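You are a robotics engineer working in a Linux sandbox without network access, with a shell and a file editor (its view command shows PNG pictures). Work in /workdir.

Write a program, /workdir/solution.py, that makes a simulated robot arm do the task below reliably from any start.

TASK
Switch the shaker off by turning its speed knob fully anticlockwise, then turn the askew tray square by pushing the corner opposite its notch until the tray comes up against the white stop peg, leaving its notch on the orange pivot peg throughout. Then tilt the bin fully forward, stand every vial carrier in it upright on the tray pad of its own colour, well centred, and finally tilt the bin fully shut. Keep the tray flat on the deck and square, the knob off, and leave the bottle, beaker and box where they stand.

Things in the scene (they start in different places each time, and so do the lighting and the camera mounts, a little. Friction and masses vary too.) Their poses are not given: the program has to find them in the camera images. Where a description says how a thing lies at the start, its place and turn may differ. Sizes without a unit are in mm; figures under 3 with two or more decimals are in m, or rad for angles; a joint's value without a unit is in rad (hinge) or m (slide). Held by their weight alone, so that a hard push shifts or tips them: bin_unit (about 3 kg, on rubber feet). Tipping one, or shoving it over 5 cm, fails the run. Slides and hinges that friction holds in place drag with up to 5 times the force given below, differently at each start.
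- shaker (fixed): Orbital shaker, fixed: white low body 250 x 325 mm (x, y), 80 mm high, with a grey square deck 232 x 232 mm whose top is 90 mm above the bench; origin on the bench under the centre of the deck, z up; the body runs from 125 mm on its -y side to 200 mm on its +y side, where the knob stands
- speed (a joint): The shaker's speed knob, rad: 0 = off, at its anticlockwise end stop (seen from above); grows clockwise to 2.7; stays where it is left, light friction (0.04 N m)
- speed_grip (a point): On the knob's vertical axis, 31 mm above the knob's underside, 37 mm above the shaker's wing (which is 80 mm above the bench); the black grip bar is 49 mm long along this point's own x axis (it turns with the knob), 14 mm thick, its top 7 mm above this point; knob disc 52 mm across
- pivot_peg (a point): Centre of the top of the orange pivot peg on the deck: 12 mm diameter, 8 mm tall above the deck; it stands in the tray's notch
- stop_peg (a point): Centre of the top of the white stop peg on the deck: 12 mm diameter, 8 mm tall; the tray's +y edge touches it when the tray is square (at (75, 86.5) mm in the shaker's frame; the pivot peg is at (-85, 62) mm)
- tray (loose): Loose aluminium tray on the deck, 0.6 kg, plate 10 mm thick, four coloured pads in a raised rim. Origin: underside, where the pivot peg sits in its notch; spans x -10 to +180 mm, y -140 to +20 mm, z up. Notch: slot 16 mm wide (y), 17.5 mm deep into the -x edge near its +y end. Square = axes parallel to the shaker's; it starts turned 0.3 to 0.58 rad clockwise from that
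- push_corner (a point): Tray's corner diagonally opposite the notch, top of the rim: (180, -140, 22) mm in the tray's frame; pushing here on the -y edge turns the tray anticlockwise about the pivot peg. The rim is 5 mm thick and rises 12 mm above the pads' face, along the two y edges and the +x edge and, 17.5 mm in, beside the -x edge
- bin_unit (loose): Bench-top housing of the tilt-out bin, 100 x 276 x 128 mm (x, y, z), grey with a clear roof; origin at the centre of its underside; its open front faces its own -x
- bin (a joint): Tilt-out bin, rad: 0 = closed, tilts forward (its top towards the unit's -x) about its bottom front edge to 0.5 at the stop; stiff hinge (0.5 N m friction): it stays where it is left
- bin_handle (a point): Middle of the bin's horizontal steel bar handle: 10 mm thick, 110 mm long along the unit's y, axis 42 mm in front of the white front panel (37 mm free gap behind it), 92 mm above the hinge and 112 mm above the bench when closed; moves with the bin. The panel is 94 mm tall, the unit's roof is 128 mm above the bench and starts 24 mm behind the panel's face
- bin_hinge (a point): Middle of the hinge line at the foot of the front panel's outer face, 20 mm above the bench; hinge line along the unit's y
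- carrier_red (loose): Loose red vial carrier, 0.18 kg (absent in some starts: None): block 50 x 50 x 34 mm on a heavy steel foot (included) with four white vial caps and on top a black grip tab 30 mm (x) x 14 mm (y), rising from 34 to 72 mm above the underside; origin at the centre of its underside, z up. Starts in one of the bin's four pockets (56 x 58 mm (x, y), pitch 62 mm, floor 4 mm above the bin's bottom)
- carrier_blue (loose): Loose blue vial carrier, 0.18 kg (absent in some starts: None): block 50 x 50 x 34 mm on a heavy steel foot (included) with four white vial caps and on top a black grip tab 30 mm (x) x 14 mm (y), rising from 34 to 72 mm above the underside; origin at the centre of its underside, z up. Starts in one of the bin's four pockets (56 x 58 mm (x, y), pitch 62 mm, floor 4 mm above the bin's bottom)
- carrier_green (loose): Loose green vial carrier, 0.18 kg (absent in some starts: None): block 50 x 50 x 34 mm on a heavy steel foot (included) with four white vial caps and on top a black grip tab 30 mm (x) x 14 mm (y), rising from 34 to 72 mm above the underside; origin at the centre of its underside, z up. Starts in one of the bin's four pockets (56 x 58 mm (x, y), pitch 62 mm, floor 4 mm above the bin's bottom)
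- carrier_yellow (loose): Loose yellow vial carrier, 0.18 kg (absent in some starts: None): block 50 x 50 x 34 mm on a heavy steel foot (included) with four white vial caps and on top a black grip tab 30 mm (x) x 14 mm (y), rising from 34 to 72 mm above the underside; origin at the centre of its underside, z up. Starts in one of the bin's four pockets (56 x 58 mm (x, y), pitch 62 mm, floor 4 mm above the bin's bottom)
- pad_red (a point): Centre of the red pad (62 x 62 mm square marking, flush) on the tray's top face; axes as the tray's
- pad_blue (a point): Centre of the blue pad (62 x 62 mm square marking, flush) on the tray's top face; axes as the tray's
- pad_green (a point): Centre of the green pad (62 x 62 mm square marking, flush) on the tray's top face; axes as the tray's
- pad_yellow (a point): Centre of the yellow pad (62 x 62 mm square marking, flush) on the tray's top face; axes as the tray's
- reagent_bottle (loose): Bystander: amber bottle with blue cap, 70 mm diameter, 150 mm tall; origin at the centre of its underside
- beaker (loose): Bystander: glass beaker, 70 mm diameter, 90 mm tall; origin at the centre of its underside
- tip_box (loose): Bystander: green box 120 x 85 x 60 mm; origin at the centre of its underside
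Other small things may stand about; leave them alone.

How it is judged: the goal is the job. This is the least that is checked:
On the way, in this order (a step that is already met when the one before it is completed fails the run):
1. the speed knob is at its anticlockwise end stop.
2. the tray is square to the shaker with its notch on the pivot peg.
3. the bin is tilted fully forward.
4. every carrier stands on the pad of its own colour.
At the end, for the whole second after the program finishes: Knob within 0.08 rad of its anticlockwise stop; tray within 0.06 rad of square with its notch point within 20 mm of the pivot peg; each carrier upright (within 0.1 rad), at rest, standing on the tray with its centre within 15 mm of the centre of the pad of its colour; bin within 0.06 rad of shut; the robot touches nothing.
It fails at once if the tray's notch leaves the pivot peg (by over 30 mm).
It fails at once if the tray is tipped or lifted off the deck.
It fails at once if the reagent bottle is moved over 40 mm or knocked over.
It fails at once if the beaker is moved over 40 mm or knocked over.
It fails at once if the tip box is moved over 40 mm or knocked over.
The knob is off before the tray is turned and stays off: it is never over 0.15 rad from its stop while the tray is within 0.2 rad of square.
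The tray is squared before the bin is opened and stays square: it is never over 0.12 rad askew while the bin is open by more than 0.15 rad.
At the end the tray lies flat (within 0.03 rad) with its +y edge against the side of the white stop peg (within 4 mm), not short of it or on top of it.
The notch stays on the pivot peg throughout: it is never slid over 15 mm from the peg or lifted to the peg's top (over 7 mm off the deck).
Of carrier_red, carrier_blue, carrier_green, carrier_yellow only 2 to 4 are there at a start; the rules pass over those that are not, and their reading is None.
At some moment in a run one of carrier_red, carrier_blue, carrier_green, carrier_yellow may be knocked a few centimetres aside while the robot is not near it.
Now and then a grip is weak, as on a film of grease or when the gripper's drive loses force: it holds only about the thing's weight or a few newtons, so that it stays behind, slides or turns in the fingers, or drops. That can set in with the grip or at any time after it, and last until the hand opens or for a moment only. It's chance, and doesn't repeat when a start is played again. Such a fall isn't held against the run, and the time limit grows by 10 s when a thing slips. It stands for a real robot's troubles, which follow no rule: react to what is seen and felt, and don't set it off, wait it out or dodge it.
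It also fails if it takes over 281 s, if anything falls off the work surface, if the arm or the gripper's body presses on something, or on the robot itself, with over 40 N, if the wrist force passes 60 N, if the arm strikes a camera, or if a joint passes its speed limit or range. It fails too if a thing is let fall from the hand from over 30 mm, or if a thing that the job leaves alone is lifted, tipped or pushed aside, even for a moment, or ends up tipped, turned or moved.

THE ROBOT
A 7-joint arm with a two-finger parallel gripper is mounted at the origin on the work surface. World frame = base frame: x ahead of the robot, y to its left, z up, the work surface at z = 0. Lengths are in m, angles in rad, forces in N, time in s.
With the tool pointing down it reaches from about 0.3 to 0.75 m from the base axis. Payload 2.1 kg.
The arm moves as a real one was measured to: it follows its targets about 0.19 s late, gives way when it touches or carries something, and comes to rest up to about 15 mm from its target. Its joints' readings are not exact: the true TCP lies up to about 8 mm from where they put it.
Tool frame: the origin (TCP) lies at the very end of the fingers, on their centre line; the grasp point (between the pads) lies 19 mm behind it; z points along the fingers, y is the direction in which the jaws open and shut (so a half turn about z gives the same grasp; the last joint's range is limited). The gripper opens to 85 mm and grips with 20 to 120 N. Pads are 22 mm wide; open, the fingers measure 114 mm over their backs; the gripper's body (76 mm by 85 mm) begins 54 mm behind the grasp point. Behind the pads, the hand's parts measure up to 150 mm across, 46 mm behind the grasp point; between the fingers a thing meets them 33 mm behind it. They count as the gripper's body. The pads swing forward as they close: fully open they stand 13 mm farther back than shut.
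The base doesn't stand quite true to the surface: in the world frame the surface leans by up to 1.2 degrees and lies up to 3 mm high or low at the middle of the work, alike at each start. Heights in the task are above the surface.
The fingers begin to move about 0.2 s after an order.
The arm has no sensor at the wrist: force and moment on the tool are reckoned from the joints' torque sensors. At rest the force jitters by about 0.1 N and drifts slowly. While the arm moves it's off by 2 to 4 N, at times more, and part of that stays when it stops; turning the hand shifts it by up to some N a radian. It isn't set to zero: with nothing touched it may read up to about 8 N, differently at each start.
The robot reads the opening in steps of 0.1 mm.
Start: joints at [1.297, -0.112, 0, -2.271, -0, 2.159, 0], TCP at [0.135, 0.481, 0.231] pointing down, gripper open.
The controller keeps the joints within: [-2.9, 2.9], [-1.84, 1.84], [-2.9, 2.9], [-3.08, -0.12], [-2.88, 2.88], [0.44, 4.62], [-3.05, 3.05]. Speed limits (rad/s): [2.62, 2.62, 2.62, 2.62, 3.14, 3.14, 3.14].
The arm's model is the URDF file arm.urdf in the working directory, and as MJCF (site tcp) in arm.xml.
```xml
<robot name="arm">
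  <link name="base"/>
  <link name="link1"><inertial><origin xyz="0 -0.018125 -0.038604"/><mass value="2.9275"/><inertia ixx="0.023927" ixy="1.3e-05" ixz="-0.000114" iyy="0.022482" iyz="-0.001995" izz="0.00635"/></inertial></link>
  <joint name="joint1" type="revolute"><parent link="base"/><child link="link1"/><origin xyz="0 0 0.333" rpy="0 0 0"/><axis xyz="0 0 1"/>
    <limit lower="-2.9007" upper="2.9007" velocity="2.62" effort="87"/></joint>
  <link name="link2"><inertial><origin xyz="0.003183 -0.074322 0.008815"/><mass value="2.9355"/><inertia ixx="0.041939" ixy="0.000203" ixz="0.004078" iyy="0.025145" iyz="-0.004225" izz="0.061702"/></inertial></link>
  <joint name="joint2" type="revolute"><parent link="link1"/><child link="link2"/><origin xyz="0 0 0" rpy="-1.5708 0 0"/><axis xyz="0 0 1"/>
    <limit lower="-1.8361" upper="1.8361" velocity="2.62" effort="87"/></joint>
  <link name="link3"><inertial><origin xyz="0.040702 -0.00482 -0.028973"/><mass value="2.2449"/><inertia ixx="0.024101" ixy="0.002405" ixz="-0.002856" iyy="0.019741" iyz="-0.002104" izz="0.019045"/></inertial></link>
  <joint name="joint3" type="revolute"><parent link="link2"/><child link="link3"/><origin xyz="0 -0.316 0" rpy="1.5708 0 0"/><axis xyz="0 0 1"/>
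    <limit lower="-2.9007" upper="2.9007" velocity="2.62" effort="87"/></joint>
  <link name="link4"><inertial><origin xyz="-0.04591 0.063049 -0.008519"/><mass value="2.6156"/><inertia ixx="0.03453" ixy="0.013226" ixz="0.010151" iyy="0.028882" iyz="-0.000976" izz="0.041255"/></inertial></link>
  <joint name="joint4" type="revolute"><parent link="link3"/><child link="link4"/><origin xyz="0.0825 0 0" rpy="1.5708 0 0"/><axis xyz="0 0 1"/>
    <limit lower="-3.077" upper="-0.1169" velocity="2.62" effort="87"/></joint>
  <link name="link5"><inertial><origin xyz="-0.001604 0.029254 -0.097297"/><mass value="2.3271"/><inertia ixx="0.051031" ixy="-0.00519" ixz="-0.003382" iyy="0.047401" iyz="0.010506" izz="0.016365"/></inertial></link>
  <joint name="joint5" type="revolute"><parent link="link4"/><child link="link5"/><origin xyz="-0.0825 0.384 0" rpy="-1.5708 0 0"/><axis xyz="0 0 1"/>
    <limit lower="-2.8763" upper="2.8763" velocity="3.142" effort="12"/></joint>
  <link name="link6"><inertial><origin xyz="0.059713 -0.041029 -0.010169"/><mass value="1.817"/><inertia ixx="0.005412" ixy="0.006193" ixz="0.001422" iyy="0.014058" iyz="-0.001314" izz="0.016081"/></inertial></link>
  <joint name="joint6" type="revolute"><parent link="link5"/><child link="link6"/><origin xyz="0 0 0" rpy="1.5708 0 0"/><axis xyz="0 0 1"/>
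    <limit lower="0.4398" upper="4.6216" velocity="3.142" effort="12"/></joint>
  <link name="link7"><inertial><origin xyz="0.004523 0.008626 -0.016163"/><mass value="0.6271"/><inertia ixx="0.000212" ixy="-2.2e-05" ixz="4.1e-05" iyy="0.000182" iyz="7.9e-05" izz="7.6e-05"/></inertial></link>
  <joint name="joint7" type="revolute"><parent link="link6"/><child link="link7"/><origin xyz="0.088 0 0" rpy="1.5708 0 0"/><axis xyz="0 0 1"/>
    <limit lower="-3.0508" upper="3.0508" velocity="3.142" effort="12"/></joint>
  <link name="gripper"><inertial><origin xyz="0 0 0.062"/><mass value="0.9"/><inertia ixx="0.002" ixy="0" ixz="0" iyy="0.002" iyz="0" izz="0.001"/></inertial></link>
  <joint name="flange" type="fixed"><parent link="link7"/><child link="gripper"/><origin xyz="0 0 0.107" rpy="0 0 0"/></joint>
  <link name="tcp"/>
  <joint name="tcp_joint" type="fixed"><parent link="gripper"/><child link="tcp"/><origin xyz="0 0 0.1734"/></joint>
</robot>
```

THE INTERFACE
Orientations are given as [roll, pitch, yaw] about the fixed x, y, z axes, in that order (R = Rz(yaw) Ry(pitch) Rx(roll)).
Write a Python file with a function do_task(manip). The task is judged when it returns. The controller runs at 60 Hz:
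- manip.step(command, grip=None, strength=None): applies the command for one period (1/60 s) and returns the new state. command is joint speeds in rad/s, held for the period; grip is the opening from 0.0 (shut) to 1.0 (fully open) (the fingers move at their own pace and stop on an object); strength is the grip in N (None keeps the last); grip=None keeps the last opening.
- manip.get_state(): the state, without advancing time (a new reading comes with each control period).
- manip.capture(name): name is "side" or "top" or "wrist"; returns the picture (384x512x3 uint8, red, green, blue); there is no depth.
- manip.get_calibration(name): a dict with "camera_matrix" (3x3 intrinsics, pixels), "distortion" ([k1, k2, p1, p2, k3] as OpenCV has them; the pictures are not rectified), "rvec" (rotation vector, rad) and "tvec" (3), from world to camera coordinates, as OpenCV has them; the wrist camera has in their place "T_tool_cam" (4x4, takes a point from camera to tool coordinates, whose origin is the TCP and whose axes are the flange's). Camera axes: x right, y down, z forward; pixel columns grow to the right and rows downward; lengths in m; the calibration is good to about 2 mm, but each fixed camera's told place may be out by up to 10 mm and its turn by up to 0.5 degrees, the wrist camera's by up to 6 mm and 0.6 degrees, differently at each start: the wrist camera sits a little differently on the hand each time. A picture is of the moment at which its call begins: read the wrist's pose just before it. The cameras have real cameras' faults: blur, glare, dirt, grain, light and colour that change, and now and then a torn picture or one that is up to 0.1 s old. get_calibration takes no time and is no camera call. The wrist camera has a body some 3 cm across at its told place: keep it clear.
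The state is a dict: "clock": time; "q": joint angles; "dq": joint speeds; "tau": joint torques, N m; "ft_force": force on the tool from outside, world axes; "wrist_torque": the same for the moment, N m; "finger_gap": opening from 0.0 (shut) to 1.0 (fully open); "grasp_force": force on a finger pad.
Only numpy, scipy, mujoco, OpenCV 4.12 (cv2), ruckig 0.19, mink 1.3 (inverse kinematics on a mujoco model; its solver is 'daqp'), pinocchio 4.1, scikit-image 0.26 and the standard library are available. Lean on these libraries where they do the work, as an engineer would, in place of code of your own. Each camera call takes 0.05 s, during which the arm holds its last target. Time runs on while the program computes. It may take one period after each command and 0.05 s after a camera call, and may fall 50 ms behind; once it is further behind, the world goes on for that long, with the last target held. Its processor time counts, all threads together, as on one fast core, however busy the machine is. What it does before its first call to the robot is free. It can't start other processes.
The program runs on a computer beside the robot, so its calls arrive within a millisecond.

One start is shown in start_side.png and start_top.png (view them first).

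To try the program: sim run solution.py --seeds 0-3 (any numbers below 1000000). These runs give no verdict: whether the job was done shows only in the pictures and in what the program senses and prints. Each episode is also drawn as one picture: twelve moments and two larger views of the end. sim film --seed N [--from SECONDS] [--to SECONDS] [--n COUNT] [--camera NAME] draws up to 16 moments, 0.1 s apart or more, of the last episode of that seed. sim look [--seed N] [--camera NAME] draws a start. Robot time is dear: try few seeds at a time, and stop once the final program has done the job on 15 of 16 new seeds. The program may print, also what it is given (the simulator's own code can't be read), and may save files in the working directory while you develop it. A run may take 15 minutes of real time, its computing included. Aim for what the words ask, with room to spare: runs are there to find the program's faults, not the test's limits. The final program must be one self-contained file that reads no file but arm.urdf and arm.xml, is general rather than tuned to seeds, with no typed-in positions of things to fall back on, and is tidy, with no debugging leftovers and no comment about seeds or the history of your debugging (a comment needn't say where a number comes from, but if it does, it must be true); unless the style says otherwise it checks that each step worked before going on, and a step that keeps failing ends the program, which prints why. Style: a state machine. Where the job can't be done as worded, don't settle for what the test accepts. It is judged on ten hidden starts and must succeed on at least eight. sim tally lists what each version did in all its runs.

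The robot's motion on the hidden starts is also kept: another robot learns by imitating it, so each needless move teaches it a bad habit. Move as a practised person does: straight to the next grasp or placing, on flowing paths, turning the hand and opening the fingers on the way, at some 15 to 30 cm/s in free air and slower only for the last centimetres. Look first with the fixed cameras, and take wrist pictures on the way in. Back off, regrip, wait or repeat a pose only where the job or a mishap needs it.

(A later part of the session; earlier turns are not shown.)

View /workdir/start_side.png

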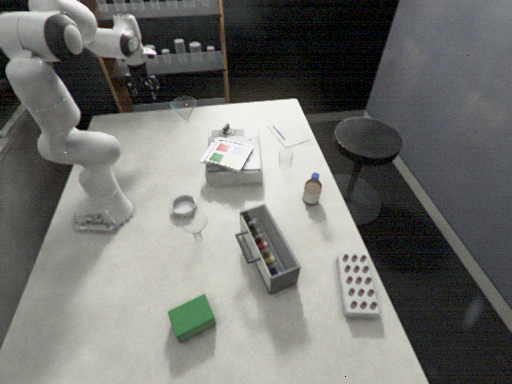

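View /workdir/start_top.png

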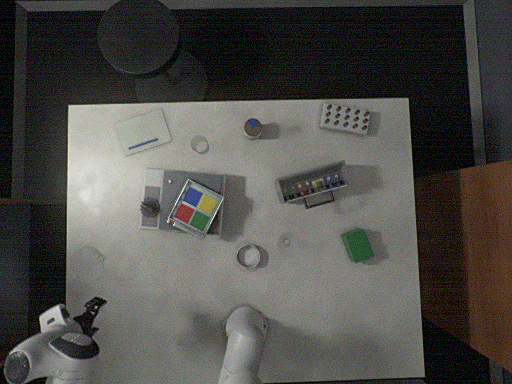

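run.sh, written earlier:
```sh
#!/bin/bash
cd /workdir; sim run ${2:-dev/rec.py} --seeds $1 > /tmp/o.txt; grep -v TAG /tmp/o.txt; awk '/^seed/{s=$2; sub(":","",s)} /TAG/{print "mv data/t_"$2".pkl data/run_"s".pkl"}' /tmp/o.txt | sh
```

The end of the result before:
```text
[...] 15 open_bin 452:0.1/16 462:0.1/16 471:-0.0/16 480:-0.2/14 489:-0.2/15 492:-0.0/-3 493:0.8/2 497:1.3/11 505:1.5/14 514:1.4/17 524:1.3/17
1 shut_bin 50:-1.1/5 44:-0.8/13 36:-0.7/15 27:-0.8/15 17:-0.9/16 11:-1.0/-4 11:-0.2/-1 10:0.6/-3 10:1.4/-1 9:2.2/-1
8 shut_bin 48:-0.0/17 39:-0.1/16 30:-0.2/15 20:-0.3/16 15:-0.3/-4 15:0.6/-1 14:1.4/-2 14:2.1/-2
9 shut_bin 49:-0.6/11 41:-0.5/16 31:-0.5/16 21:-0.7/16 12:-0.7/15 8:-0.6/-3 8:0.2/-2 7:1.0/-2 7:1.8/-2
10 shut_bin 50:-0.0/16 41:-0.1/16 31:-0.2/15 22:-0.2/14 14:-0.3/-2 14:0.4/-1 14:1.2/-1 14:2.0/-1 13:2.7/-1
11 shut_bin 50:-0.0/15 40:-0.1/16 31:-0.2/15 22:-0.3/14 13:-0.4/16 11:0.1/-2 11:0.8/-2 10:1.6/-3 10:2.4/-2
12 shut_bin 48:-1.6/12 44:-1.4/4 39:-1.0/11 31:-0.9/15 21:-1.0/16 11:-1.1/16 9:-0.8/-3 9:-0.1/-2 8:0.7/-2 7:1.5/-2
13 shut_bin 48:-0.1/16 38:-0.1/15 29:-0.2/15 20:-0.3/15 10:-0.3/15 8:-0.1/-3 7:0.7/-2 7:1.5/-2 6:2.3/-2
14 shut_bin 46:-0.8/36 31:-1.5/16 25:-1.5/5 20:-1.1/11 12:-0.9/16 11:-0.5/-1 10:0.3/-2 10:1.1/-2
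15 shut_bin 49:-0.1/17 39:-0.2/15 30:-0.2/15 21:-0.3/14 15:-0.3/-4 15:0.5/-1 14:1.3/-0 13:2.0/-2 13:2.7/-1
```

```bash
cd /workdir && cat > /tmp/e.py <<'E'
import sys; sys.path.insert(0,'/workdir/dev')
from ed import *
between('''            lag, stalled = ''','''        self.relax()
        return angle''','''            lag = self.lag @ tangent
            if to_go > 0.05 or self.velocity[:3] @ tangent > 0.08 * speed:
                lags.append(lag)
            elif lag > np.median(lags[-25:]) + give:
                break
            jammed = np.linalg.norm(self.lag) > 0.014 + 2 * give or np.linalg.norm(self.force - rest) > 30
            if to_go < -0.03 or jammed or self.state["grasp_force"] < least_grip:
                break
''')
rep('''give, load=(0, 0, 0)):''','''give, load=(0, 0, 0), least_grip=0):''')
rep('''A jam or a slipping grip ends the swing as well.''','''A jam or a failing grip ends the swing as well.''')
rep('''give=0.0018, load=self.hinge[:3, :3] @ load)''','''give, self.hinge[:3, :3] @ load, least_grip=45)''')
rep('def tilt_bin(self, stop, load):','def tilt_bin(self, stop, give, load):')
rep('self.tilt_bin(BIN_OPEN, load','self.tilt_bin(BIN_OPEN, give=0.0005, load')
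rep('self.tilt_bin(0.0, load','self.tilt_bin(0.0, give=0.0018, load')
between('''        arm, rest = self.arm, self.arm.force.copy()''','''    def withdraw''','''        arm = self.arm
        arm.go(hand @ frame((np.linalg.inv(hand) @ arm.goal)[2, 3] * UP), 0.25)
        arm.run(0.55)
        arm.go(hand, 0.11)
        rest = arm.force.copy()
        bumped = arm.run(0.05, until=lambda: (arm.force - rest) @ hand[:3, 2] > 12)
        if bumped:
            arm.relax()
        return not bumped

''')
rep('''Bring the open fingers down their axis to `hand`; False if they run into something.''','''Line the fingers up with `hand` and bring them down to it; False if they run into something.''')
save()
s=open('/workdir/dev/drop.py').read()
s=s.replace("return ms(c,17/85 if opened[0] is not None and m.get_state()['clock']-opened[0]<.3 else g,f)","return ms(c,how[0]/85 if opened[0] is not None and m.get_state()['clock']-opened[0]<how[1] else g,f)").replace("skip=[False]","skip=[False]; how=[17,.3]").replace("a.now-t0[0]>todo[0] ","a.now-t0[0]>todo[0][0] ").replace("S.print('DROP',todo.pop(0)","how[:]=todo[0][1:]; S.print('DROP',todo.pop(0)")
open('/workdir/dev/drop.py','w').write(s)
E
python /tmp/e.py; echo "[(2.35,16,.12),(0.9,14.3,.05),(2.0,16,.12),(1.5,14.3,.07)]" > dev/when.txt; dev/run.sh 3,12,13 dev/drop.py | grep -v "  \[.*\] \[.*\] \["
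```

```text
seed 3: ran (45.6 s, 0.67 s of it while the program computed)
  peaks (forces smoothed over 0.04 s; joint_speed as a share of its limit): {'wrist_N': 9.07, 'joint_speed': 0.56}
  printed:
    [6.0] knob 0.035 12.836
    [7.0] speed -0.007 0.713
    [10.9] tray -0.015
    [13.3] askew 0.006 1.0
    [17.1] bin 0.0 0.501 5.383
    [19.2] pick red 0.827 0.524 [-4.5  2.7  1.6]
    [23.0] DROP (2.35, 16, 0.12) [467.5 -84.2 246.8]
    [23.4] the red carrier slipped from the fingers; trying again
    [24.6] find [0.27, 0.29, 0.25, 0.17, 0.13, 0.15, 0.64] [ 590.9 -243.    45.6] 0.523
    [26.2] pick red 0.763 0.502 [-1.5  3.6 -2.1]
    [30.8] place 0.825 [-1.8 -7.7 -2.2] [ 0.5  0.3 -0.6] 0.014 12.732
    [32.0] down [-0.6  0.6 -2.9]
    [32.9] stands [ 2.  -0.2 -3.4] 0.619 1.0
    [35.7] pick green 0.863 0.525 [-2.9  2.9  0.1]
    [35.8] top red [  9.1 -17.4] 0.58
    [38.1] DROP (0.9, 14.3, 0.05) [ 487.9 -359.2  174.9]
    [40.1] DROP (2.0, 16, 0.12) [465.3 130.9 243.1]
    [40.6] the green carrier slipped from the fingers; trying again
    [41.7] find [0.23, 0.24, 0.19, 0.21, 0.31, 0.25, 0.0] [455.7 227.7 109.4] 0.051
    [41.7] the red carrier is not to be found standing; trying again
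    [42.5] find [0.22, 0.25, 0.23, 0.17, 0.3, 0.34, 0.0] [454.5 223.  127.4] 0.007
    [42.5] the red carrier is not to be found standing; trying again
    [43.3] find [0.26, 0.24, 0.26, 0.34, 0.42, 0.36, 0.0] [457.3 226.1 105.3] 0.043
    [43.3] the red carrier is not to be found standing; trying again
    [44.2] find [0.31, 0.19, 0.22, 0.29, 0.38, 0.39, 0.0] [456.1 223.6 122.7] 0.015
    [44.2] Stopped: the red carrier is not to be found standing
seed 12: ran (28.89 s, 0.56 s of it while the program computed)
  peaks (forces smoothed over 0.04 s; joint_speed as a share of its limit): {'wrist_N': 9.32, 'joint_speed': 0.56}
  printed:
    [6.5] knob 0.06 12.836
    [7.5] speed -0.008 0.765
    [11.6] tray -0.011
    [14.1] askew -0.003 1.0
    [17.9] bin 0.0 0.507 5.486
    [19.7] pick red 0.823 0.509 [-2.6  4.2 -0.7]
    [23.5] DROP (2.35, 16, 0.12) [480.8  20.5 248.3]
    [23.9] the red carrier slipped from the fingers; trying again
    [25.1] find [0.18, 0.15, 0.16, 0.14, 0.08, 0.08, 0.0] [499.2 293.5   2.6] 0.011
    [25.1] the red carrier is not to be found standing; trying again
    [25.9] find [0.14, 0.13, 0.11, 0.15, 0.17, 0.11, 0.07] [482.2 290.5 100.3] 0.028
    [25.9] the red carrier is not to be found standing; trying again
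    [26.7] find [0.2, 0.16, 0.14, 0.11, 0.11, 0.09, 0.32] [ 442.9 -182.7  -36.9] 0.49
    [26.7] the red carrier is not to be found standing; trying again
    [27.5] find [0.13, 0.13, 0.09, 0.13, 0.11, 0.13, 0.26] [ 440.6 -182.8  -38. ] 0.522
    [27.5] Stopped: the red carrier is not to be found standing
seed 13: ran (74.91 s, 0.57 s of it while the program computed)
  peaks (forces smoothed over 0.04 s; joint_speed as a share of its limit): {'wrist_N': 17.75, 'joint_speed': 0.62}
  printed:
    [6.5] knob 0.036 12.836
    [7.5] speed 0.001 0.746
    [11.7] tray -0.003
    [13.9] askew 0.013 1.0
    [17.7] bin 0.0 0.503 5.693
    [19.8] pick red 0.819 0.495 [-2.9  5.2  1. ]
    [21.6] the red carrier slipped from the fingers; trying again
    [22.4] pick red 0.819 0.495 [-2.9  4.6  1. ]
    [27.0] place 0.937 [-2.5 -4.1 -3.2] [-0.6  0.4 -0.9] 0.01 12.732
    [28.2] down [-0.6 -0.  -2. ]
    [29.1] stands [ 0.9 -0.5  1.6] 0.73 0.999
    [31.4] pick blue 0.839 0.502 [-2.7  6.5 -0.6]
    [35.2] DROP (2.35, 16, 0.12) [581.7 189.9 244.4]
    [35.6] the blue carrier slipped from the fingers; trying again
    [36.8] find [0.24, 0.18, 0.22, 0.28, 0.7, 0.7, 0.0] [584.2 293.  103.9] 0.016
    [38.2] stray blue 0.798 [ 4.4 12.6 -1.9] -1.613 0.032
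    [41.5] place 0.796 [-0.6  0.8  1. ] [-3.   0.3 -0. ] 0.053 12.732
    [42.6] down [-0.6  1.1 -3.2]
    [43.5] stands [ 0.3 -0.5 -0.1] 0.641 0.969
    [46.1] pick green 0.816 0.505 [-3.5  4.3  1.4]
    [48.5] DROP (0.9, 14.3, 0.05) [ 526.7 -254.5  175.3]
    [50.5] DROP (2.0, 16, 0.12) [506.6 210.2 244.9]
    [50.9] place 0.504 [-0.8  1.  -0.6] [ -3.9  -0.5 -16.4] -0.086 14.595
    [50.9] the green carrier slipped from the fingers; trying again
    [52.1] find [0.24, 0.24, 0.23, 0.74, 0.74, 0.74, 0.22] [501.5 211.7 104.2] 0.014
    [54.0] pick yellow 0.684 0.474 [-2.   3.3 -0.2]
    [54.0] top red [ 5.9 15.9] 0.79
    [58.0] place 0.785 [-1.6 -2.6 -1.1] [0.1 0.6 0.9] -0.016 12.732
    [59.2] down [-0.2 -0.4 -2. ]
    [60.1] stands [ 0.6 -0.8 -0.1] 0.614 0.848
    [61.4] stray red 0.791 [ 9.7 17.2  0.5] 0.03 0.034
    [63.8] place 0.75 [1.3 3.6 0.6] [-2.6  0.2  1.6] 0.044 12.629
    [64.2] DROP (1.5, 14.3, 0.07) [507.2 285.2 173.2]
    [64.8] down [-0.3  1.7  5.9]
    [65.6] stands [2.3 0.8 0.2] 0.652 0.93
    [71.1] bin 0.482 -0.011 5.797
    [73.3] angle -0.003
seed 3 drawn, picture: /workdir/pics/film_57_3.png
seed 12 drawn, picture: /workdir/pics/film_57_12.png
seed 13 drawn, picture: /workdir/pics/film_57_13.png
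3 run
```

```bash
cd /workdir && python -c "
import sys; sys.path.insert(0,'dev')
from show import *
d=load(3); o=[show(p,None,k=1.25) for p in d['pics'][-4::3]]
o+=[show(p,None,(150,150,278,246),5) for i,p in enumerate(d['pics']) if 35.6<p.t<36 and p.name=='top'][-1:]
d=load(12); o+=[show(p,None,k=1.25) for p in d['pics'][-4::3]]
d=load(3);o+=[shown(d,i,box=(150,150,278,246),k=5) for i,p in enumerate(d['pics']) if 35.6<p.t<36 and p.name=='top'][-1:]
grid(o,3)
print([(f[0],f[1],f[2][:4],f[3]) for f in d['fits'] if 35.6<d['pics'][f[0]].t<36 and d['pics'][f[0]].name=='top'])
"; python dev/lg.py 13 21 22 4
```

View /tmp/a.png

```text
[(18, 'fit_flat', array([-0.006, -0.012,  0.   ,  0.02 ]), np.float64(0.4836853382767793)), (19, 'fit_flat', array([0.   , 0.001, 0.   , 0.034]), np.float64(0.5820528996809107))]
21.01 [ 602.6 -227.1   83. ] y-0.52 v  1 lag [-0.4  0.1 -1.1] F [1.5 7.7 2.1] tz-1.06 push0.0 gap19.3 gf0 rom_bin/take/grasp/wait/step
21.07 [ 602.7 -227.    83.1] y-0.52 v  2 lag [-0.4  0.1 -1.1] F [0.8 7.8 3.3] tz-1.05 push0.0 gap12.7 gf61 rom_bin/take/grasp/wait/step
21.14 [ 602.8 -227.1   83.2] y-0.52 v  0 lag [-0.5  0.1 -1.2] F [0.  7.9 4. ] tz-1.10 push0.0 gap12.7 gf61 pick_from_bin/take/wait/step
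21.21 [ 602.8 -227.1   83.2] y-0.52 v  2 lag [-0.5  0.1 -1.2] F [-0.3  8.   4.2] tz-1.12 push0.0 gap12.7 gf61 pick_from_bin/take/wait/step
21.27 [ 602.8 -227.1   83.2] y-0.52 v  3 lag [-0.5  0.1 -1. ] F [0.6 7.8 2.8] tz-1.09 push0.0 gap12.7 gf60 pick_from_bin/take/wait/step
21.34 [ 603.2 -227.2   84.2] y-0.52 v 30 lag [-1.   0.4  0. ] F [1.5 8.2 1.4] tz-1.14 push0.0 gap13.7 gf11 pick_from_bin/take/wait/step
21.41 [ 603.7 -227.3   87.4] y-0.52 v 69 lag [-2.7  1.3  0.8] F [1.2 8.5 1.3] tz-1.18 push0.0 gap13.9 gf4 pick_from_bin/take/wait/step
21.48 [ 603.3 -226.9   93.5] y-0.52 v116 lag [-5.3  2.6  0.9] F [1.9 8.5 0.5] tz-1.25 push0.0 gap13.9 gf4 pick_from_bin/take/run/step
21.54 [ 600.6 -225.3  102.3] y-0.52 v166 lag [-7.   3.4  0.6] F [1.9 7.9 0.7] tz-1.22 push0.0 gap13.9 gf2 pick_from_bin/take/run/step
21.61 [ 595.5 -222.4  113. ] y-0.52 v200 lag [-6.9  3.4 -0. ] F [1.7 8.3 0.4] tz-1.22 push0.0 gap9.6 gf0 pick_from_bin/take/run/step
21.69 [ 587.9 -217.6  127.7] y-0.51 v208 lag [-5.7  2.3 -1.5] F [1.  8.5 1.2] tz-1.15 push0.0 gap0.2 gf0 k_from_bin/approach/run/step
21.76 [ 581.7 -213.9  138.6] y-0.51 v181 lag [-4.2  1.2 -2.8] F [1.1 8.8 2.1] tz-1.19 push0.0 gap0.0 gf0 k_from_bin/approach/run/step
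21.82 [ 576.8 -211.1  147.6] y-0.52 v137 lag [-2.5 -0.1 -3.5] F [1.6 9.  2.1] tz-1.24 push0.0 gap0.0 gf0 k_from_bin/approach/run/step
21.89 [ 573.9 -209.7  154.9] y-0.52 v107 lag [-0.8 -1.3 -2.9] F [1.2 9.5 2.3] tz-1.26 push0.0 gap8.3 gf0 k_from_bin/approach/run/step
21.96 [ 573.1 -209.7  161.4] y-0.52 v 96 lag [ 0.6 -2.3 -1.4] F [0.8 9.7 2.1] tz-1.25 push0.0 gap18.2 gf0 k_from_bin/approach/run/step
```

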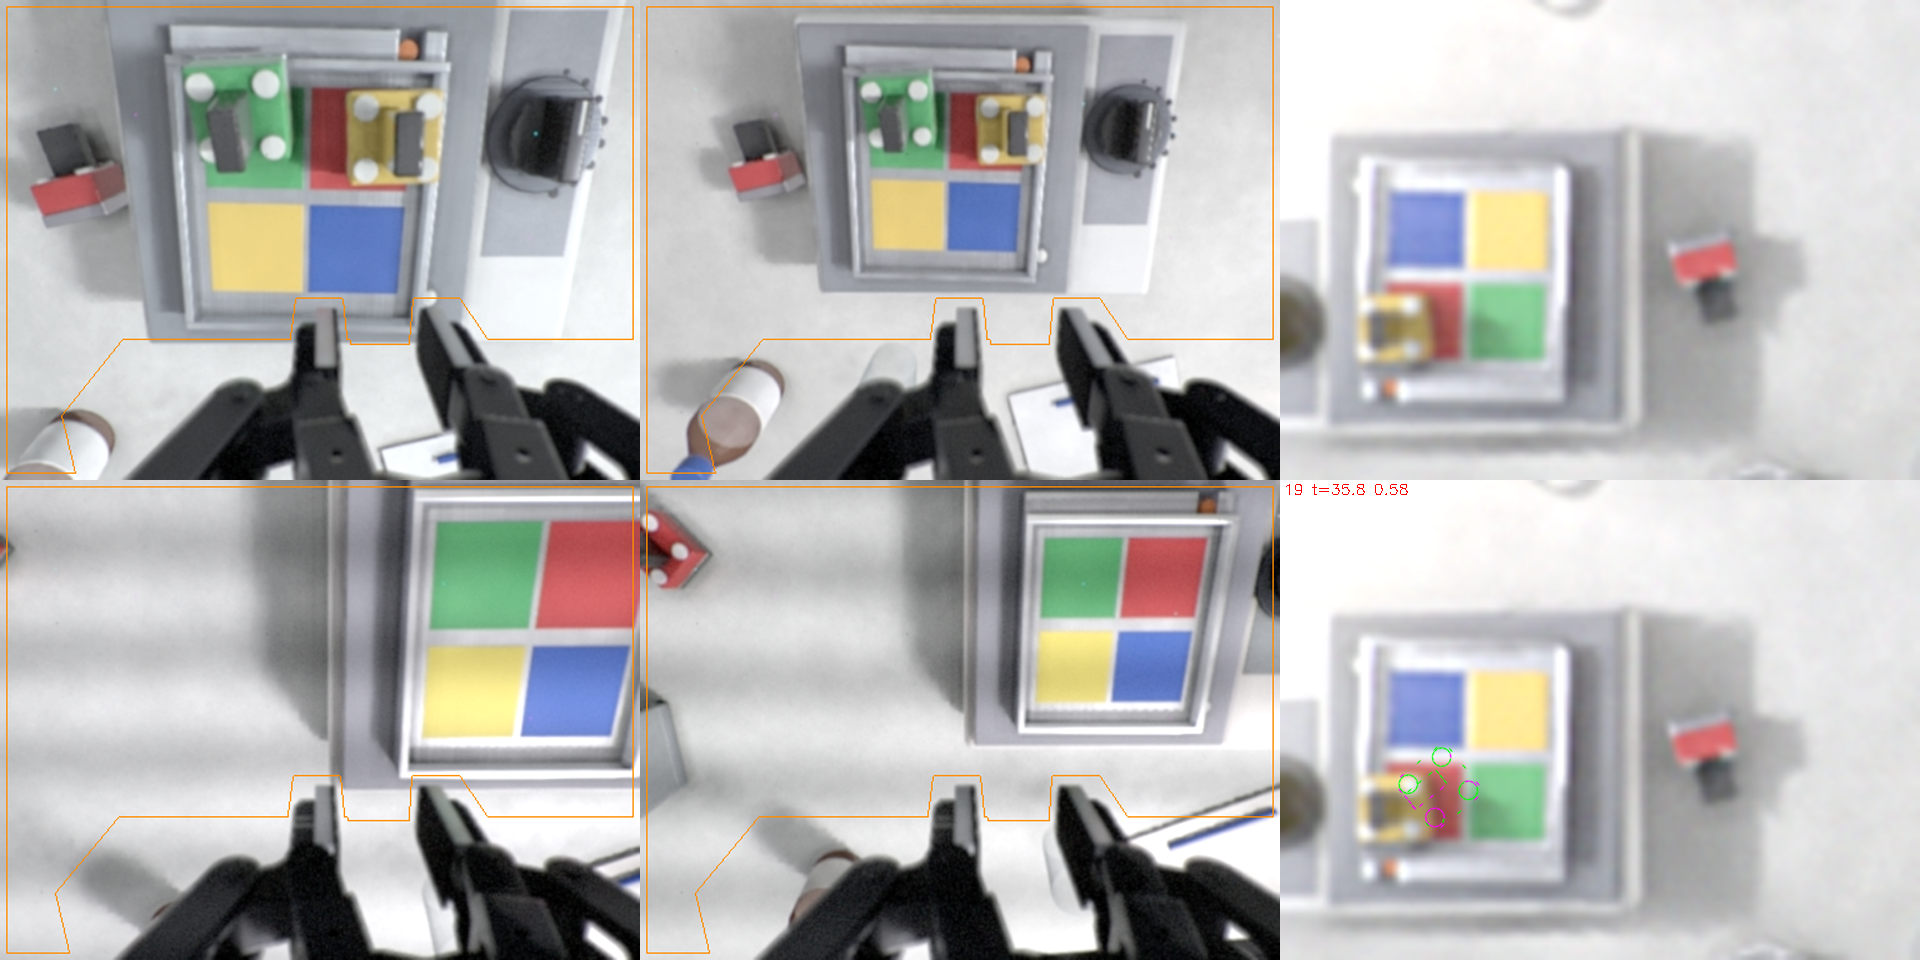

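```bash
cd /workdir && cp data/run_3.pkl data/run_toppled2.pkl && cp data/run_12.pkl data/run_far.pkl && cat > /tmp/e.py <<'E'
import sys; sys.path.insert(0,'/workdir/dev')
from ed import *
rep('''def search_tray(''','''def search_toppled(pic, colour, around, reach):
    """Find a carrier on its side: a coloured face with the dark tab sticking out. Returns (frame, quality).

    The frame lies on the plane of `around`, under the edge of the foot, with the tab towards -x.
    """
    cell, n = 2, reach // 2 + 26
    plan = pic.plan(around @ at(-cell * n, -cell * n, 42), (2 * n + 1, 2 * n + 1), cell / 1000)
    tint, dark = hues(plan)[..., list(PAD).index(colour)].clip(0, 0.3) / 0.3, -np.log(plan.mean(2) + 0.05)
    u, v = np.meshgrid(*[np.arange(-26, 27) * cell] * 2)
    found = []
    for yaw in np.arange(-np.pi, np.pi, 0.15):
        x, y = u * np.cos(yaw) + v * np.sin(yaw) - 36, abs(v * np.cos(yaw) - u * np.sin(yaw))
        face, by_face = (abs(x + 21) < 12) & (y < 25), (abs(abs(x + 21) - 21) < 5) & (y < 25) | (abs(x + 21) < 12) & (abs(y - 32) < 5)
        tab, by_tab = (abs(x + 56) < 14) & (y < 7), (abs(x + 58) < 12) & (abs(y - 26) < 5)
        coloured = cv2.filter2D(tint, -1, face / face.sum() - by_face / by_face.sum())
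        darker = cv2.filter2D(dark, -1, by_tab / by_tab.sum() - tab / tab.sum())
        _, quality, _, (i, j) = cv2.minMaxLoc((coloured.clip(0) * np.tanh(2 * darker))[26:-26, 26:-26])
        found.append((around @ at(cell * (i + 26 - n), cell * (j + 26 - n), 0, yaw) @ at(x=36), quality))
    return best_fit(found)


def search_tray(''')
rep('''def pocket_hues(pic, pocket):
    """Hues where a carrier's block would show beside its tab, or None if that is out of view."""
    side = np.sign((np.linalg.inv(pocket) @ pic.pose)[1, 3])''','''def block_hues(pic, carrier):
    """Hues where a carrier's block would show beside its tab, or None if that is out of view."""
    side = np.sign((np.linalg.inv(carrier) @ pic.pose)[1, 3])''')
rep('apply(pocket, spots','apply(carrier, spots')
rep('seen = pocket_hues(','seen = block_hues(')
rep('''            if quality > 0.6:
                self.standing[colour] = np''','''            if quality > 0.66:
                self.standing[colour] = np''')
rep('''            if quality < 0.7:
                pic = self.top''','''            if quality < 0.72:
                pic = self.top''')
rep('''        if not seen:
            if colour in self.in_bin() or''','''        if not seen or self.in_bin().get(colour) != number:
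            if not seen and colour in self.in_bin() or''')
between('''    def find(self)''','''    def clearance''','''    def look_down_on(self, point, height):
        """Bring the wrist camera over a point, with the fingertips `height` above the bench."""
        self.arm.go(frame((*point[:2], height), yaw_of(self.tray)) @ at(x=55))
        self.arm.run(0.05)

    def find(self):
        """Look around the place where a carrier was lost: on the bench, on the shaker and in the bin."""
        colour = self.colour
        why = f"the {colour} carrier is not to be found"
        x, y, _ = self.lost[colour] + (0, -0.11, 0.11)[self.tries.get(why, 0) % 3] * self.tray[:3, 0]
        self.arm.opening = 30
        self.look_down_on((x, y), 0.28)
        pic = self.glance()
        bin_frame = tilted(self.hinge, self.bin_angle)
        fits = []
        for plane in [frame((x, y, z)) for z in np.arange(0, 0.14, 0.025)] + [bin_frame @ at(32, 0, 4)]:
            carrier, quality = fit_frame(pic, search_carrier(pic, colour, plane, 240), CARRIER[colour], (5, 5, 12, 0.1, 0.05, 0.05))
            seen = block_hues(pic, carrier)
            fits.append((carrier, quality if seen is not None and list(PAD)[seen.argmax()] == colour else 0))
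        carrier, quality = best_fit(fits)
        print('find', [round(q, 2) for _, q in fits], carrier[:3, 3] * 1000, np.arccos(carrier[2, 2]))
        if quality < 0.5:
            bench = (self.hinge[2, 3] - 0.02 + self.tray[2, 3] - 0.09) / 2
            self.toppled, quality = search_toppled(pic, colour, frame((x, y, bench)), 240)
            print('toppled', quality, self.toppled[:3, 3] * 1000, yaw_of(self.toppled))
            return self.stand_up if quality > 0.4 else self.retry(self.find, why)
        del self.lost[colour]
        for number, pocket in enumerate(POCKETS):
            if np.linalg.norm((bin_frame @ pocket - carrier)[:3, 3]) < 0.02:
                self.pockets[number] = np.array(list(PAD)) == colour
                return self.choose
        self.standing[colour] = np.linalg.inv(self.tray) @ carrier
        return self.choose

    def stand_up(self):
        """Raise a toppled carrier by its tab, about the edge of its heavy foot, until it rocks upright."""
        arm, colour, turn = self.arm, self.colour, 0.7
        why = f"the {colour} carrier cannot be stood up"
        arm.opening = 48
        self.look_down_on(apply(self.toppled, (-0.036, 0, 0)), 0.19)
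        seen = self.sight(lambda pic: search_toppled(pic, colour, self.toppled @ at(x=-36), 30))
        if not seen:
            return self.retry(self.find, why)
        edge = seen[0]
        # The hand's lean is shared between start and end, so that it never points far outwards.
        outward = edge[:2, 0] @ edge[:2, 3] / np.linalg.norm(edge[:2, 3])
        grip = at(-57, 0, 27, pitch=0.15 * outward - turn / 2) @ at(z=-9, yaw=0 if outward > 0 else np.pi)
        print('stand up', seen[1], edge[:3, 3] * 1000, yaw_of(edge))
        arm.go(edge @ grip @ at(z=110), 0.2)
        arm.run(0.3)
        if not (self.close_in(edge @ grip) and 10 < arm.grasp(60) < 33):
            self.withdraw(48, 150)
            return self.retry(self.find, why)
        # Draw it away from the shaker's side if the hand needs the room.
        held, room = np.linalg.inv(edge) @ arm.goal, -0.2 - (np.linalg.inv(self.shaker) @ edge)[1, 3]
        edge = frame(np.clip(room, -0.04, 0) * self.shaker[:3, 1]) @ edge
        rest = arm.force.copy()
        arm.go(edge @ held, 0.1)
        arm.follow(lambda angle: edge @ frame(pitch=angle) @ held, 0, turn, 0.3, 0.15)
        arm.run(until=lambda: np.linalg.norm(arm.force - rest) > 20)
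        arm.relax()
        self.withdraw(48, 130)
        del self.lost[colour]
        upright = edge @ at(x=25)
        self.standing[colour] = np.linalg.inv(self.tray) @ frame(upright[:3, 3], wrap(yaw_of(upright), np.pi))
        return self.retry(self.choose, f"the {colour} carrier had toppled")

''')
rep('''[:3, 3]) < 0.002 for other in results''','''[:3, 3]) < 0.0025 for other in results''')
save()
E
python /tmp/e.py; python -c "
import sys; sys.path.insert(0,'dev')
from show import *
o=[]
for s,c in (('toppled','green'),('toppled2','red'),('far','red')):
  d=load(s)
  for p in d['pics'][-4::3]:
    t=time.process_time(); T,q=search_toppled(p,c,frame((*p.pose[:2,3],0.005)),240); print(s,q,T[:3,3],yaw_of(T),time.process_time()-t)
    o.append(show(p,moved(T,np.vstack([rectangle(-34,-8,-25,25,50,DARK,6),rectangle(-72,-34,-15,15,32,DARK,6)])),k=1.25))
grid(o,3)
"
```

View /tmp/a.png

```text
toppled 0.4227354824542999 [0.486 0.237 0.005] 0.45840734641020475 0.38271130899999994
toppled 0.3011611998081207 [0.546 0.049 0.005] -1.0415926535897944 0.38519819199999983
toppled2 0.6892169117927551 [0.533 0.024 0.005] 0.45840734641020475 0.38533704300000005
toppled2 0.4545309543609619 [0.476 0.202 0.005] -1.791592653589794 0.3861503740000001
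far 0.5119314193725586 [0.52  0.328 0.005] -0.1415926535897949 0.3789741529999997
far 0.32649049162864685 [ 0.416 -0.142  0.005] -0.7415926535897945 0.38703718500000006
```

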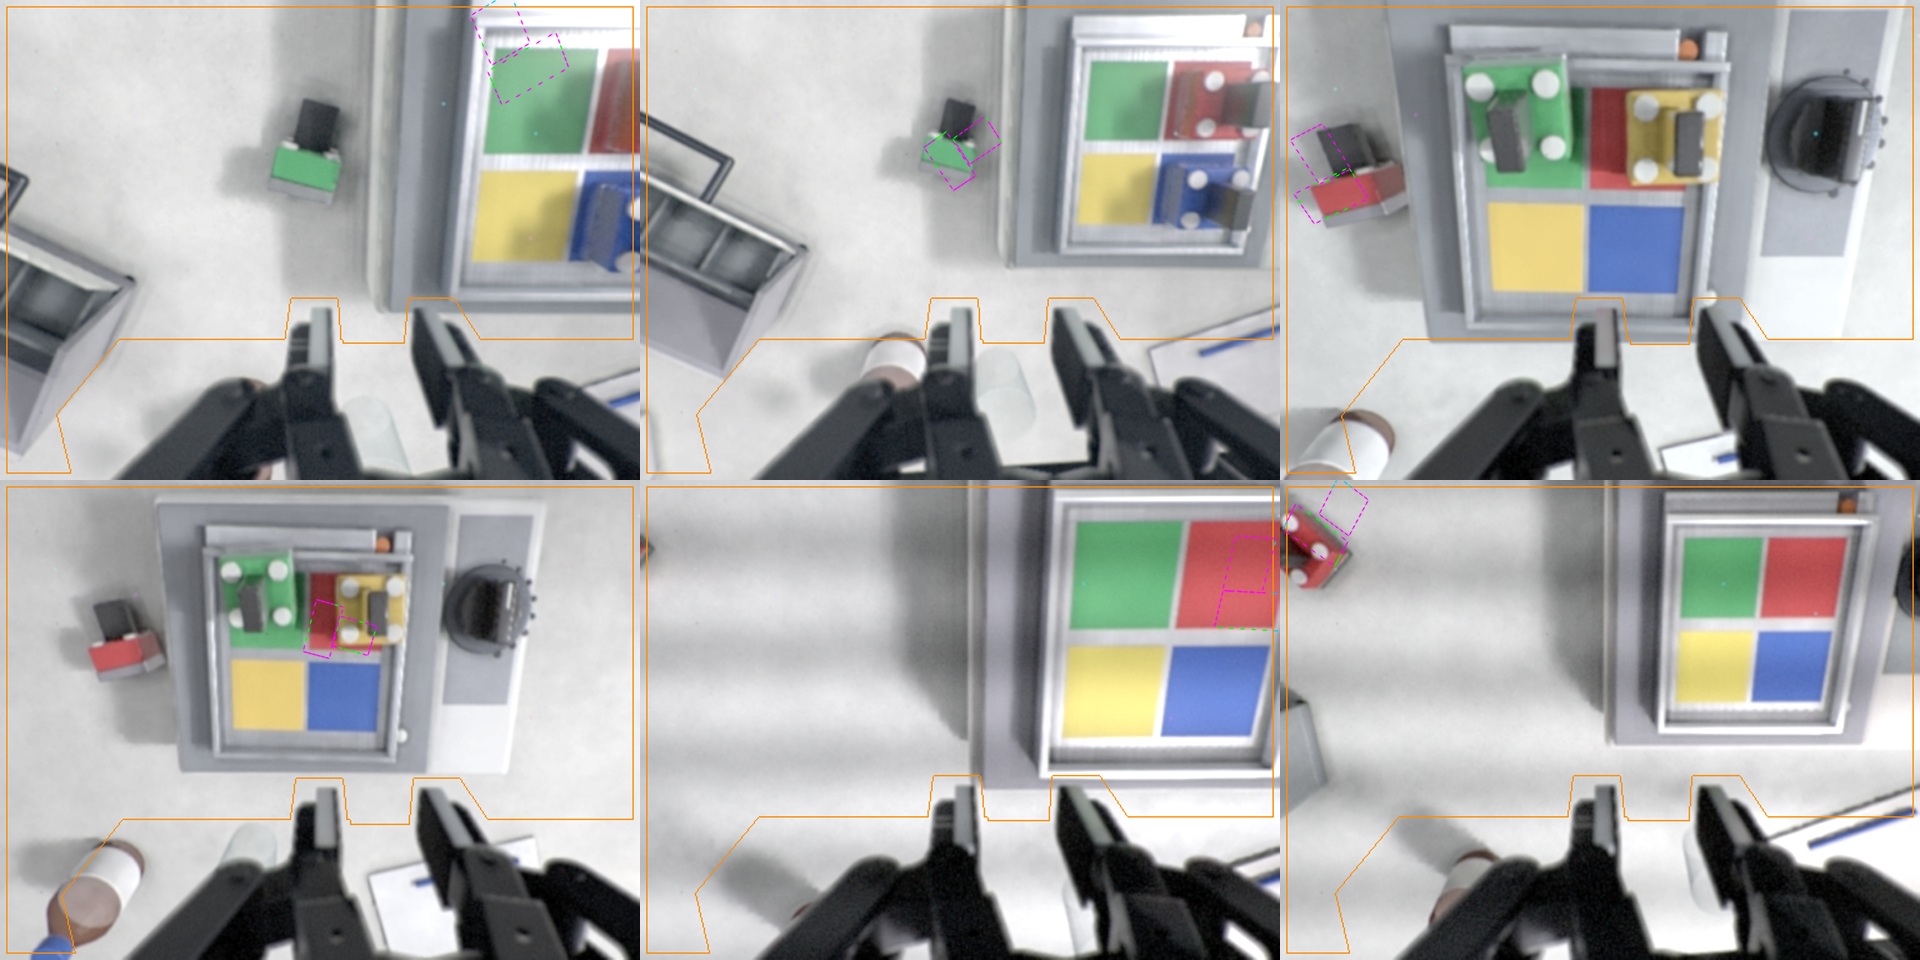

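```bash
cd /workdir && python -c "
import sys; sys.path.insert(0,'dev')
from show import *
o=[]
for s,c,xy,k in (('toppled','green',(.53,.055),-4),('toppled','green',(.53,.055),-1),('toppled2','red',(.51,.035),-1)):
  d=load(s); p=d['pics'][k]
  pl=p.plan(frame((xy[0]-.06,xy[1]-.06,.05)),(480,480),.00025); h=hues(pl)[...,list(PAD).index(c)]
  im=(np.clip(pl/1.2,0,1)**.7*255).astype(np.uint8)[...,::-1].copy()
  for g in range(0,480,40): im[g,::4]=im[::4,g]=(255,0,255)
  o+=[im,cv2.cvtColor((np.clip(h/.6,0,1)*255).astype(np.uint8),cv2.COLOR_GRAY2BGR)]; print(h.max(),pl.mean(2).min())
grid(o[::2]+o[1::2],3)
"
```

View /tmp/a.png

```text
0.5119281 0.05205232
0.49853218 0.07016954
1.0601865 0.06689642
```

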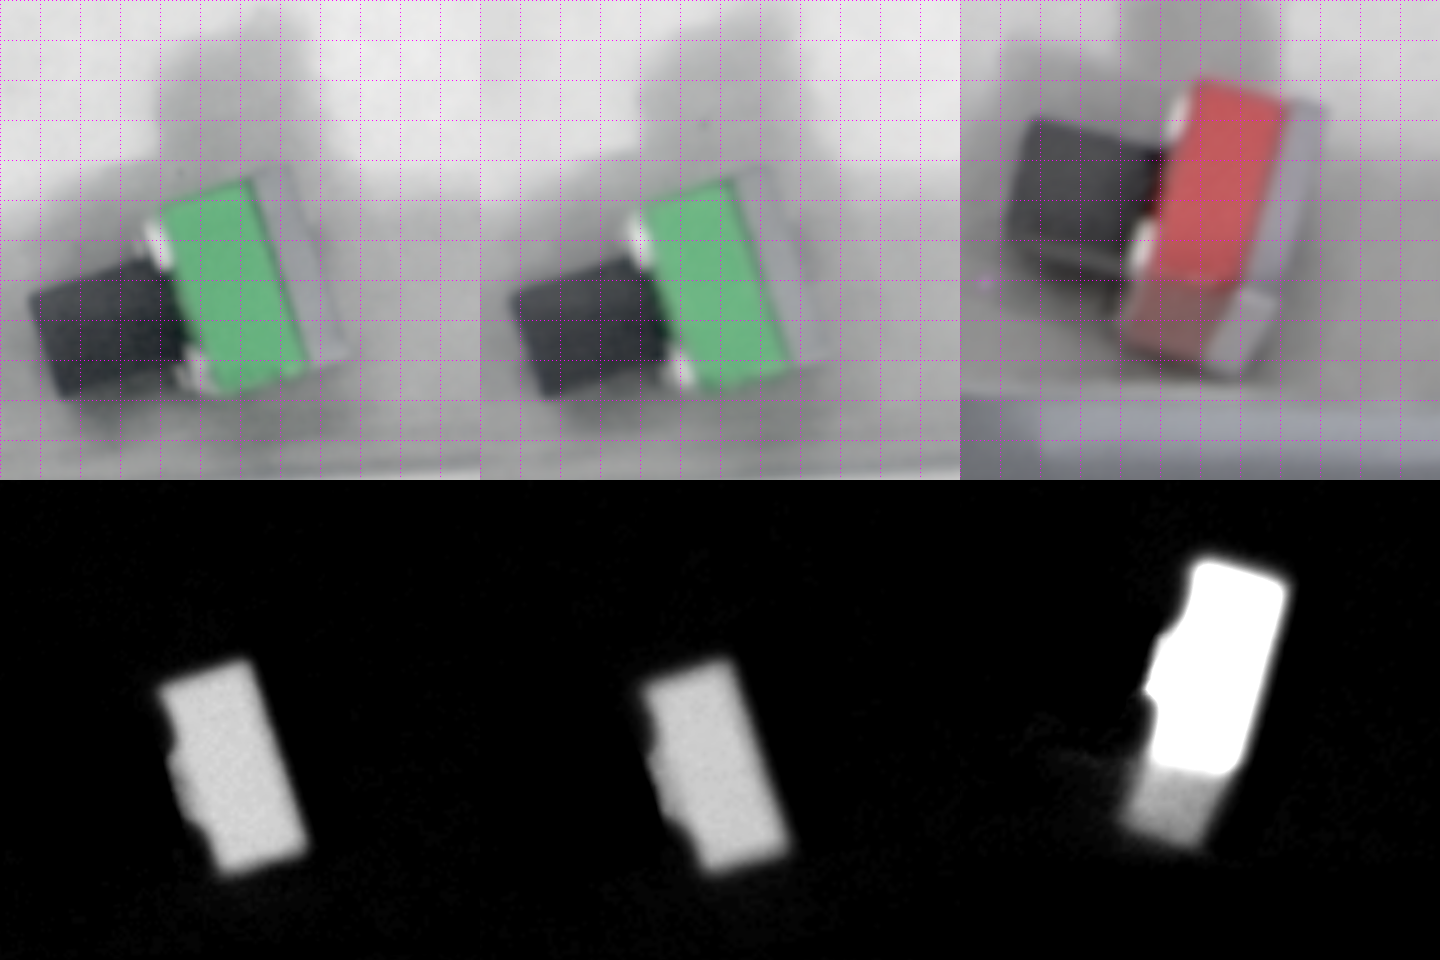

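```bash
cd /workdir && cat > /tmp/e.py <<'E'
import sys; sys.path.insert(0,'/workdir/dev')
from ed import *
between('''    cell, n = 2, reach // 2 + 26''','''def search_tray(''','''    plan = pic.plan(around @ at(-reach, -reach, 50), (2 * reach, 2 * reach), 0.001)
    coloured = np.uint8(hues(plan)[..., list(PAD).index(colour)] > 0.2)
    found = [(around, 0.0)]
    for blob in cv2.findContours(coloured, cv2.RETR_EXTERNAL, cv2.CHAIN_APPROX_SIMPLE)[0]:
        (x, y), (width, height), angle = cv2.minAreaRect(blob)
        if 18 < min(width, height) < 38 and 42 < max(width, height) < 85:
            for turn in (0, np.pi):
                edge = around @ at(x - reach, y - reach, 0, np.radians(angle + 90 * (width > height)) + turn) @ at(x=23)
                uv = pic.project(apply(edge, [[(-0.056, 0, 0.035), (-0.005, 0, 0.05)]]))
                tab, foot = pic.sample(uv)[0].mean(1) + 0.02
                found.append((edge, (1 - tab / foot) * pic.sees(uv).all()))
    return best_fit(found)


''')
rep('''            self.toppled, quality = search''','''            pic.hide(self.shaker, (-110, -110, 90), (110, 110, 100))
            self.toppled, quality = search''')
rep('self.toppled @ at(x=-36), 30)','self.toppled @ at(x=-23), 60)')
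rep('frame((x, y, bench)), 240)','frame((x, y, bench)), 280)')
save()
E
python /tmp/e.py; python -c "
import sys; sys.path.insert(0,'dev')
from show import *
for s,c in (('toppled','green'),('toppled2','red'),('far','red')):
  d=load(s)
  for p in d['pics'][-4:]:
    p.hide(d['job']['shaker'], (-110, -110, 90), (110, 110, 100))
    t=time.process_time(); T,q=search_toppled(p,c,frame((*p.pose[:2,3],0.0)),280); print(s,round(q,2),T[:3,3],round(yaw_of(T),2),time.process_time()-t)
"; echo "[(1.5,17,.3)]" > dev/when.txt; dev/run.sh 7 dev/drop.py | grep -v "  \[.*\] \[.*\] \[";  echo "[(2.35,16,.12)]" > dev/when.txt; dev/run.sh 3,12 dev/drop.py | grep -v "  \[.*\] \[.*\] \["
```

```text
toppled 0.72 [0.549 0.06  0.   ] -0.32 0.016307096999999993
toppled 0.72 [0.548 0.062 0.   ] -0.31 0.012833821000000079
toppled 0.71 [0.548 0.061 0.   ] -0.32 0.01228570799999995
toppled 0.72 [0.549 0.061 0.   ] -0.31 0.012172041000000022
toppled2 0.64 [0.532 0.04  0.   ] 0.28 0.01097547600000004
toppled2 0.65 [0.532 0.039 0.   ] 0.27 0.010406684999999971
toppled2 0.65 [0.532 0.038 0.   ] 0.28 0.010386958000000002
toppled2 0.64 [0.532 0.036 0.   ] 0.28 0.010312615000000136
far 0.0 [0.456 0.123 0.   ] 0.0 0.01058020500000012
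far 0.0 [0.456 0.122 0.   ] 0.0 0.010775704999999913
far 0.0 [0.456 0.123 0.   ] 0.0 0.010225764999999942
far 0.0 [0.455 0.123 0.   ] 0.0 0.0100976450000001
seed 7: ran (71.89 s, 0.82 s of it while the program computed)
  peaks (forces smoothed over 0.04 s; joint_speed as a share of its limit): {'wrist_N': 17.05, 'joint_speed': 0.56}
  printed:
    [6.2] knob 0.023 12.836
    [7.1] speed -0.012 0.779
    [10.5] tray -0.02
    [12.8] askew 0.004 1.0
    [16.5] bin 0.0 0.499 5.693
    [18.4] pick red 0.737 0.479 [-1.3  4.5 -0. ]
    [21.3] DROP (1.5, 17, 0.3) [543.8 -11.6 244.7]
    [21.9] the red carrier slipped from the fingers; trying again
    [23.1] find [0.82, 0.79, 0.51, 0.23, 0.1, 0.11, 0.22] [555.2  72.8  -4.4] 0.018
    [24.6] stray red 0.795 [  65.1 -209.9 -106.5] -0.304 0.025
    [26.4] the red carrier slipped from the fingers; trying again
    [27.8] find [0.84, 0.86, 0.61, 0.48, 0.21, 0.2, 0.18] [551.   74.1   3.5] 0.013
    [29.2] stray red 0.771 [  66.2 -209.3 -105.9] -0.297 0.018
    [33.2] place 0.909 [-1.5 -5.3 -0.6] [-2.1  0.3  0.2] 0.021 12.732
    [34.7] down [ 0.1  1.1 -4.2]
    [35.6] stands [ 1.2 -0.7  0.8] 0.658 0.981
    [38.1] pick blue 0.799 0.498 [-3.5 -0.3  1.7]
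    [42.8] place 0.81 [-0.4 -3.3 -2. ] [-1.2  0.3 -0.4] 0.003 12.732
    [44.0] down [-1.   0.3 -2.8]
    [44.9] stands [1.1 0.1 0.2] 0.699 1.0
    [47.2] pick green 0.708 0.48 [-2.6  4.8  0.9]
    [51.4] place 0.817 [-1.1  1.2 -0.4] [-1.4  0.4 -0.5] -0.005 12.732
    [52.6] down [-0.6 -0.4 -2.8]
    [53.5] stands [ 1.6 -0.9  1.1] 0.842 0.997
    [55.9] pick yellow 0.825 0.521 [-4.1  3.   2.4]
    [60.6] place 0.725 [-0.6 -1.7 -0.8] [-2.   0.2 -2.3] 0.033 12.732
    [62.0] down [-0.8  0.3 -2.8]
    [62.9] stands [ 1.2 -0.6 -0.5] 0.66 0.754
    [68.1] bin 0.471 -0.023 5.797
    [70.3] angle 0.008
seed 7 drawn, picture: /workdir/pics/film_58_7.png
1 run
seed 3: ran (67.78 s, 0.53 s of it while the program computed)
  peaks (forces smoothed over 0.04 s; joint_speed as a share of its limit): {'wrist_N': 17.29, 'joint_speed': 0.56}
  printed:
    [6.0] knob 0.035 12.836
    [7.0] speed -0.007 0.713
    [10.9] tray -0.015
    [13.3] askew 0.006 1.0
    [17.1] bin 0.0 0.501 5.383
    [19.2] pick red 0.827 0.524 [-4.5  2.7  1.6]
    [23.0] DROP (2.35, 16, 0.12) [467.5 -84.2 246.8]
    [23.4] the red carrier slipped from the fingers; trying again
    [24.6] find [0.24, 0.29, 0.25, 0.2, 0.21, 0.16, 0] [505.7  22.6  18. ] 0.009
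    [24.6] toppled 0.6613498 [526.9  29.1   4.9] 0.273
    [25.6] stand up 0.65929025 [526.3  31.5   4.9] 0.273
    [31.3] the red carrier had toppled; trying again
    [33.0] stray red 0.707 [  80.3 -218.8 -105. ] -0.915 0.026
    [37.8] place 0.925 [-1.9 -6.3 -1.1] [-1.4  0.1 -0.1] 0.017 12.732
    [39.1] down [-0.  -0.1 -3.1]
    [40.0] stands [ 1.3 -2.3  1.3] 0.689 1.0
    [42.8] pick green 0.874 0.531 [-2.7  2.9  0.2]
    [47.6] place 0.821 [-1.5 -2.3 -0.8] [-1.2  0.2 -4. ] 0.051 12.732
    [48.9] down [-0.5  1.  -4.8]
    [49.8] stands [ 1.  -1.4  2.2] 0.686 0.998
    [51.9] pick yellow 0.712 0.474 [-1.8  7.3 -0.9]
    [56.3] place 0.851 [-0.5 -1.5 -2.3] [ 0.7  0.3 -2.5] -0.009 12.732
    [57.5] down [-0.6 -0.3 -2.1]
    [58.4] stands [ 1.3 -1.5  0.2] 0.599 0.845
    [64.1] bin 0.499 0.005 5.59
    [66.2] angle -0.005
seed 12: ran (82.87 s, 1.65 s of it while the program computed)
  peaks (forces smoothed over 0.04 s; joint_speed as a share of its limit): {'wrist_N': 17.32, 'joint_speed': 0.82}
  printed:
    [6.5] knob 0.06 12.836
    [7.5] speed -0.008 0.765
    [11.6] tray -0.011
    [14.1] askew -0.003 1.0
    [17.9] bin 0.0 0.507 5.486
    [19.7] pick red 0.823 0.509 [-2.6  4.2 -0.7]
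    [23.5] DROP (2.35, 16, 0.12) [480.8  20.5 248.2]
    [23.9] the red carrier slipped from the fingers; trying again
    [25.1] find [0.23, 0.31, 0.21, 0.31, 0.22, 0.11, 0.25] [512.3 -93.9  20.9] 0.022
    [25.1] toppled 0.0 [487.1 140.2   5.9] 0.0
    [25.1] the red carrier is not to be found; trying again
    [26.4] find [0.21, 0.28, 0, 0.28, 0.26, 0.17, 0] [507.5 -89.9  23.1] 0.011
    [26.4] toppled 0.0 [377.5 149.8   5.9] 0.0
    [26.4] the red carrier is not to be found; trying again
    [27.9] find [0, 0, 0.35, 0.18, 0.17, 0.1, 0.52] [ 520.  -136.4    8.6] 0.471
    [31.0] the red carrier cannot be made out; trying again
    [33.3] find [0.14, 0, 0, 0, 0, 0, 0.23] [ 777.3 -367.5  160.5] 0.499
    [33.3] toppled 0.0 [ 629.6 -146.     5.9] 0.0
    [33.3] the red carrier is not to be found; trying again
    [34.5] find [0.86, 0.92, 0.69, 0.52, 0.17, 0.22, 0.53] [ 494.4 -134.9    3.6] 0.027
    [36.2] stray red 0.844 [  54.5 -418.  -107. ] 1.174 0.024
    [41.0] place 0.85 [-2.3 -5.6 -1.7] [ 0.7  0.1 -0.2] 0.044 13.353
    [42.4] down [ 0.1  0.1 -3.4]
    [43.2] stands [ 5.1 -0.8 -8.8] 0.322 0.946
    [46.5]    binfit 0.029 0.526 [-1.3  1.4  0.1] 0.749
    [46.5] pick blue 0.749 0.526 [-4.8  2.   1.3]
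    [46.5] top red [ 1.7 -3. ] 0.88
    [52.0] place 0.9 [-0.4 -3.  -1.4] [-0.4  0.2 -4.8] 0.044 12.629
    [53.2] down [-1.   1.3 -3.6]
    [54.1] stands [ 1.1 -0.6  0.4] 0.78 0.987
    [56.7] pick green 0.712 0.483 [-1.9  3.8 -1.2]
    [61.2] place 0.871 [-0.8  0.6 -0.6] [ 0.7  0.2 -2.5] -0.003 12.732
    [62.5] down [-0.4 -0.6 -2.6]
    [63.3] stands [ 1.2 -2.1  1.4] 0.825 0.902
    [66.1] pick yellow 0.857 0.521 [-3.3  1.7 -0.2]
    [71.2] place 0.85 [-0.5 -1.4 -1.2] [-0.4  0.1 -3.3] 0.034 12.629
    [72.4] down [-1.   0.1 -1.9]
    [73.3] stands [ 1.1 -2.2  0.4] 0.761 0.911
    [79.2] bin 0.505 0.01 5.59
    [81.2] angle -0.001
seed 3 drawn, picture: /workdir/pics/film_60_3.png
seed 12 drawn, picture: /workdir/pics/film_60_12.png
2 run
```

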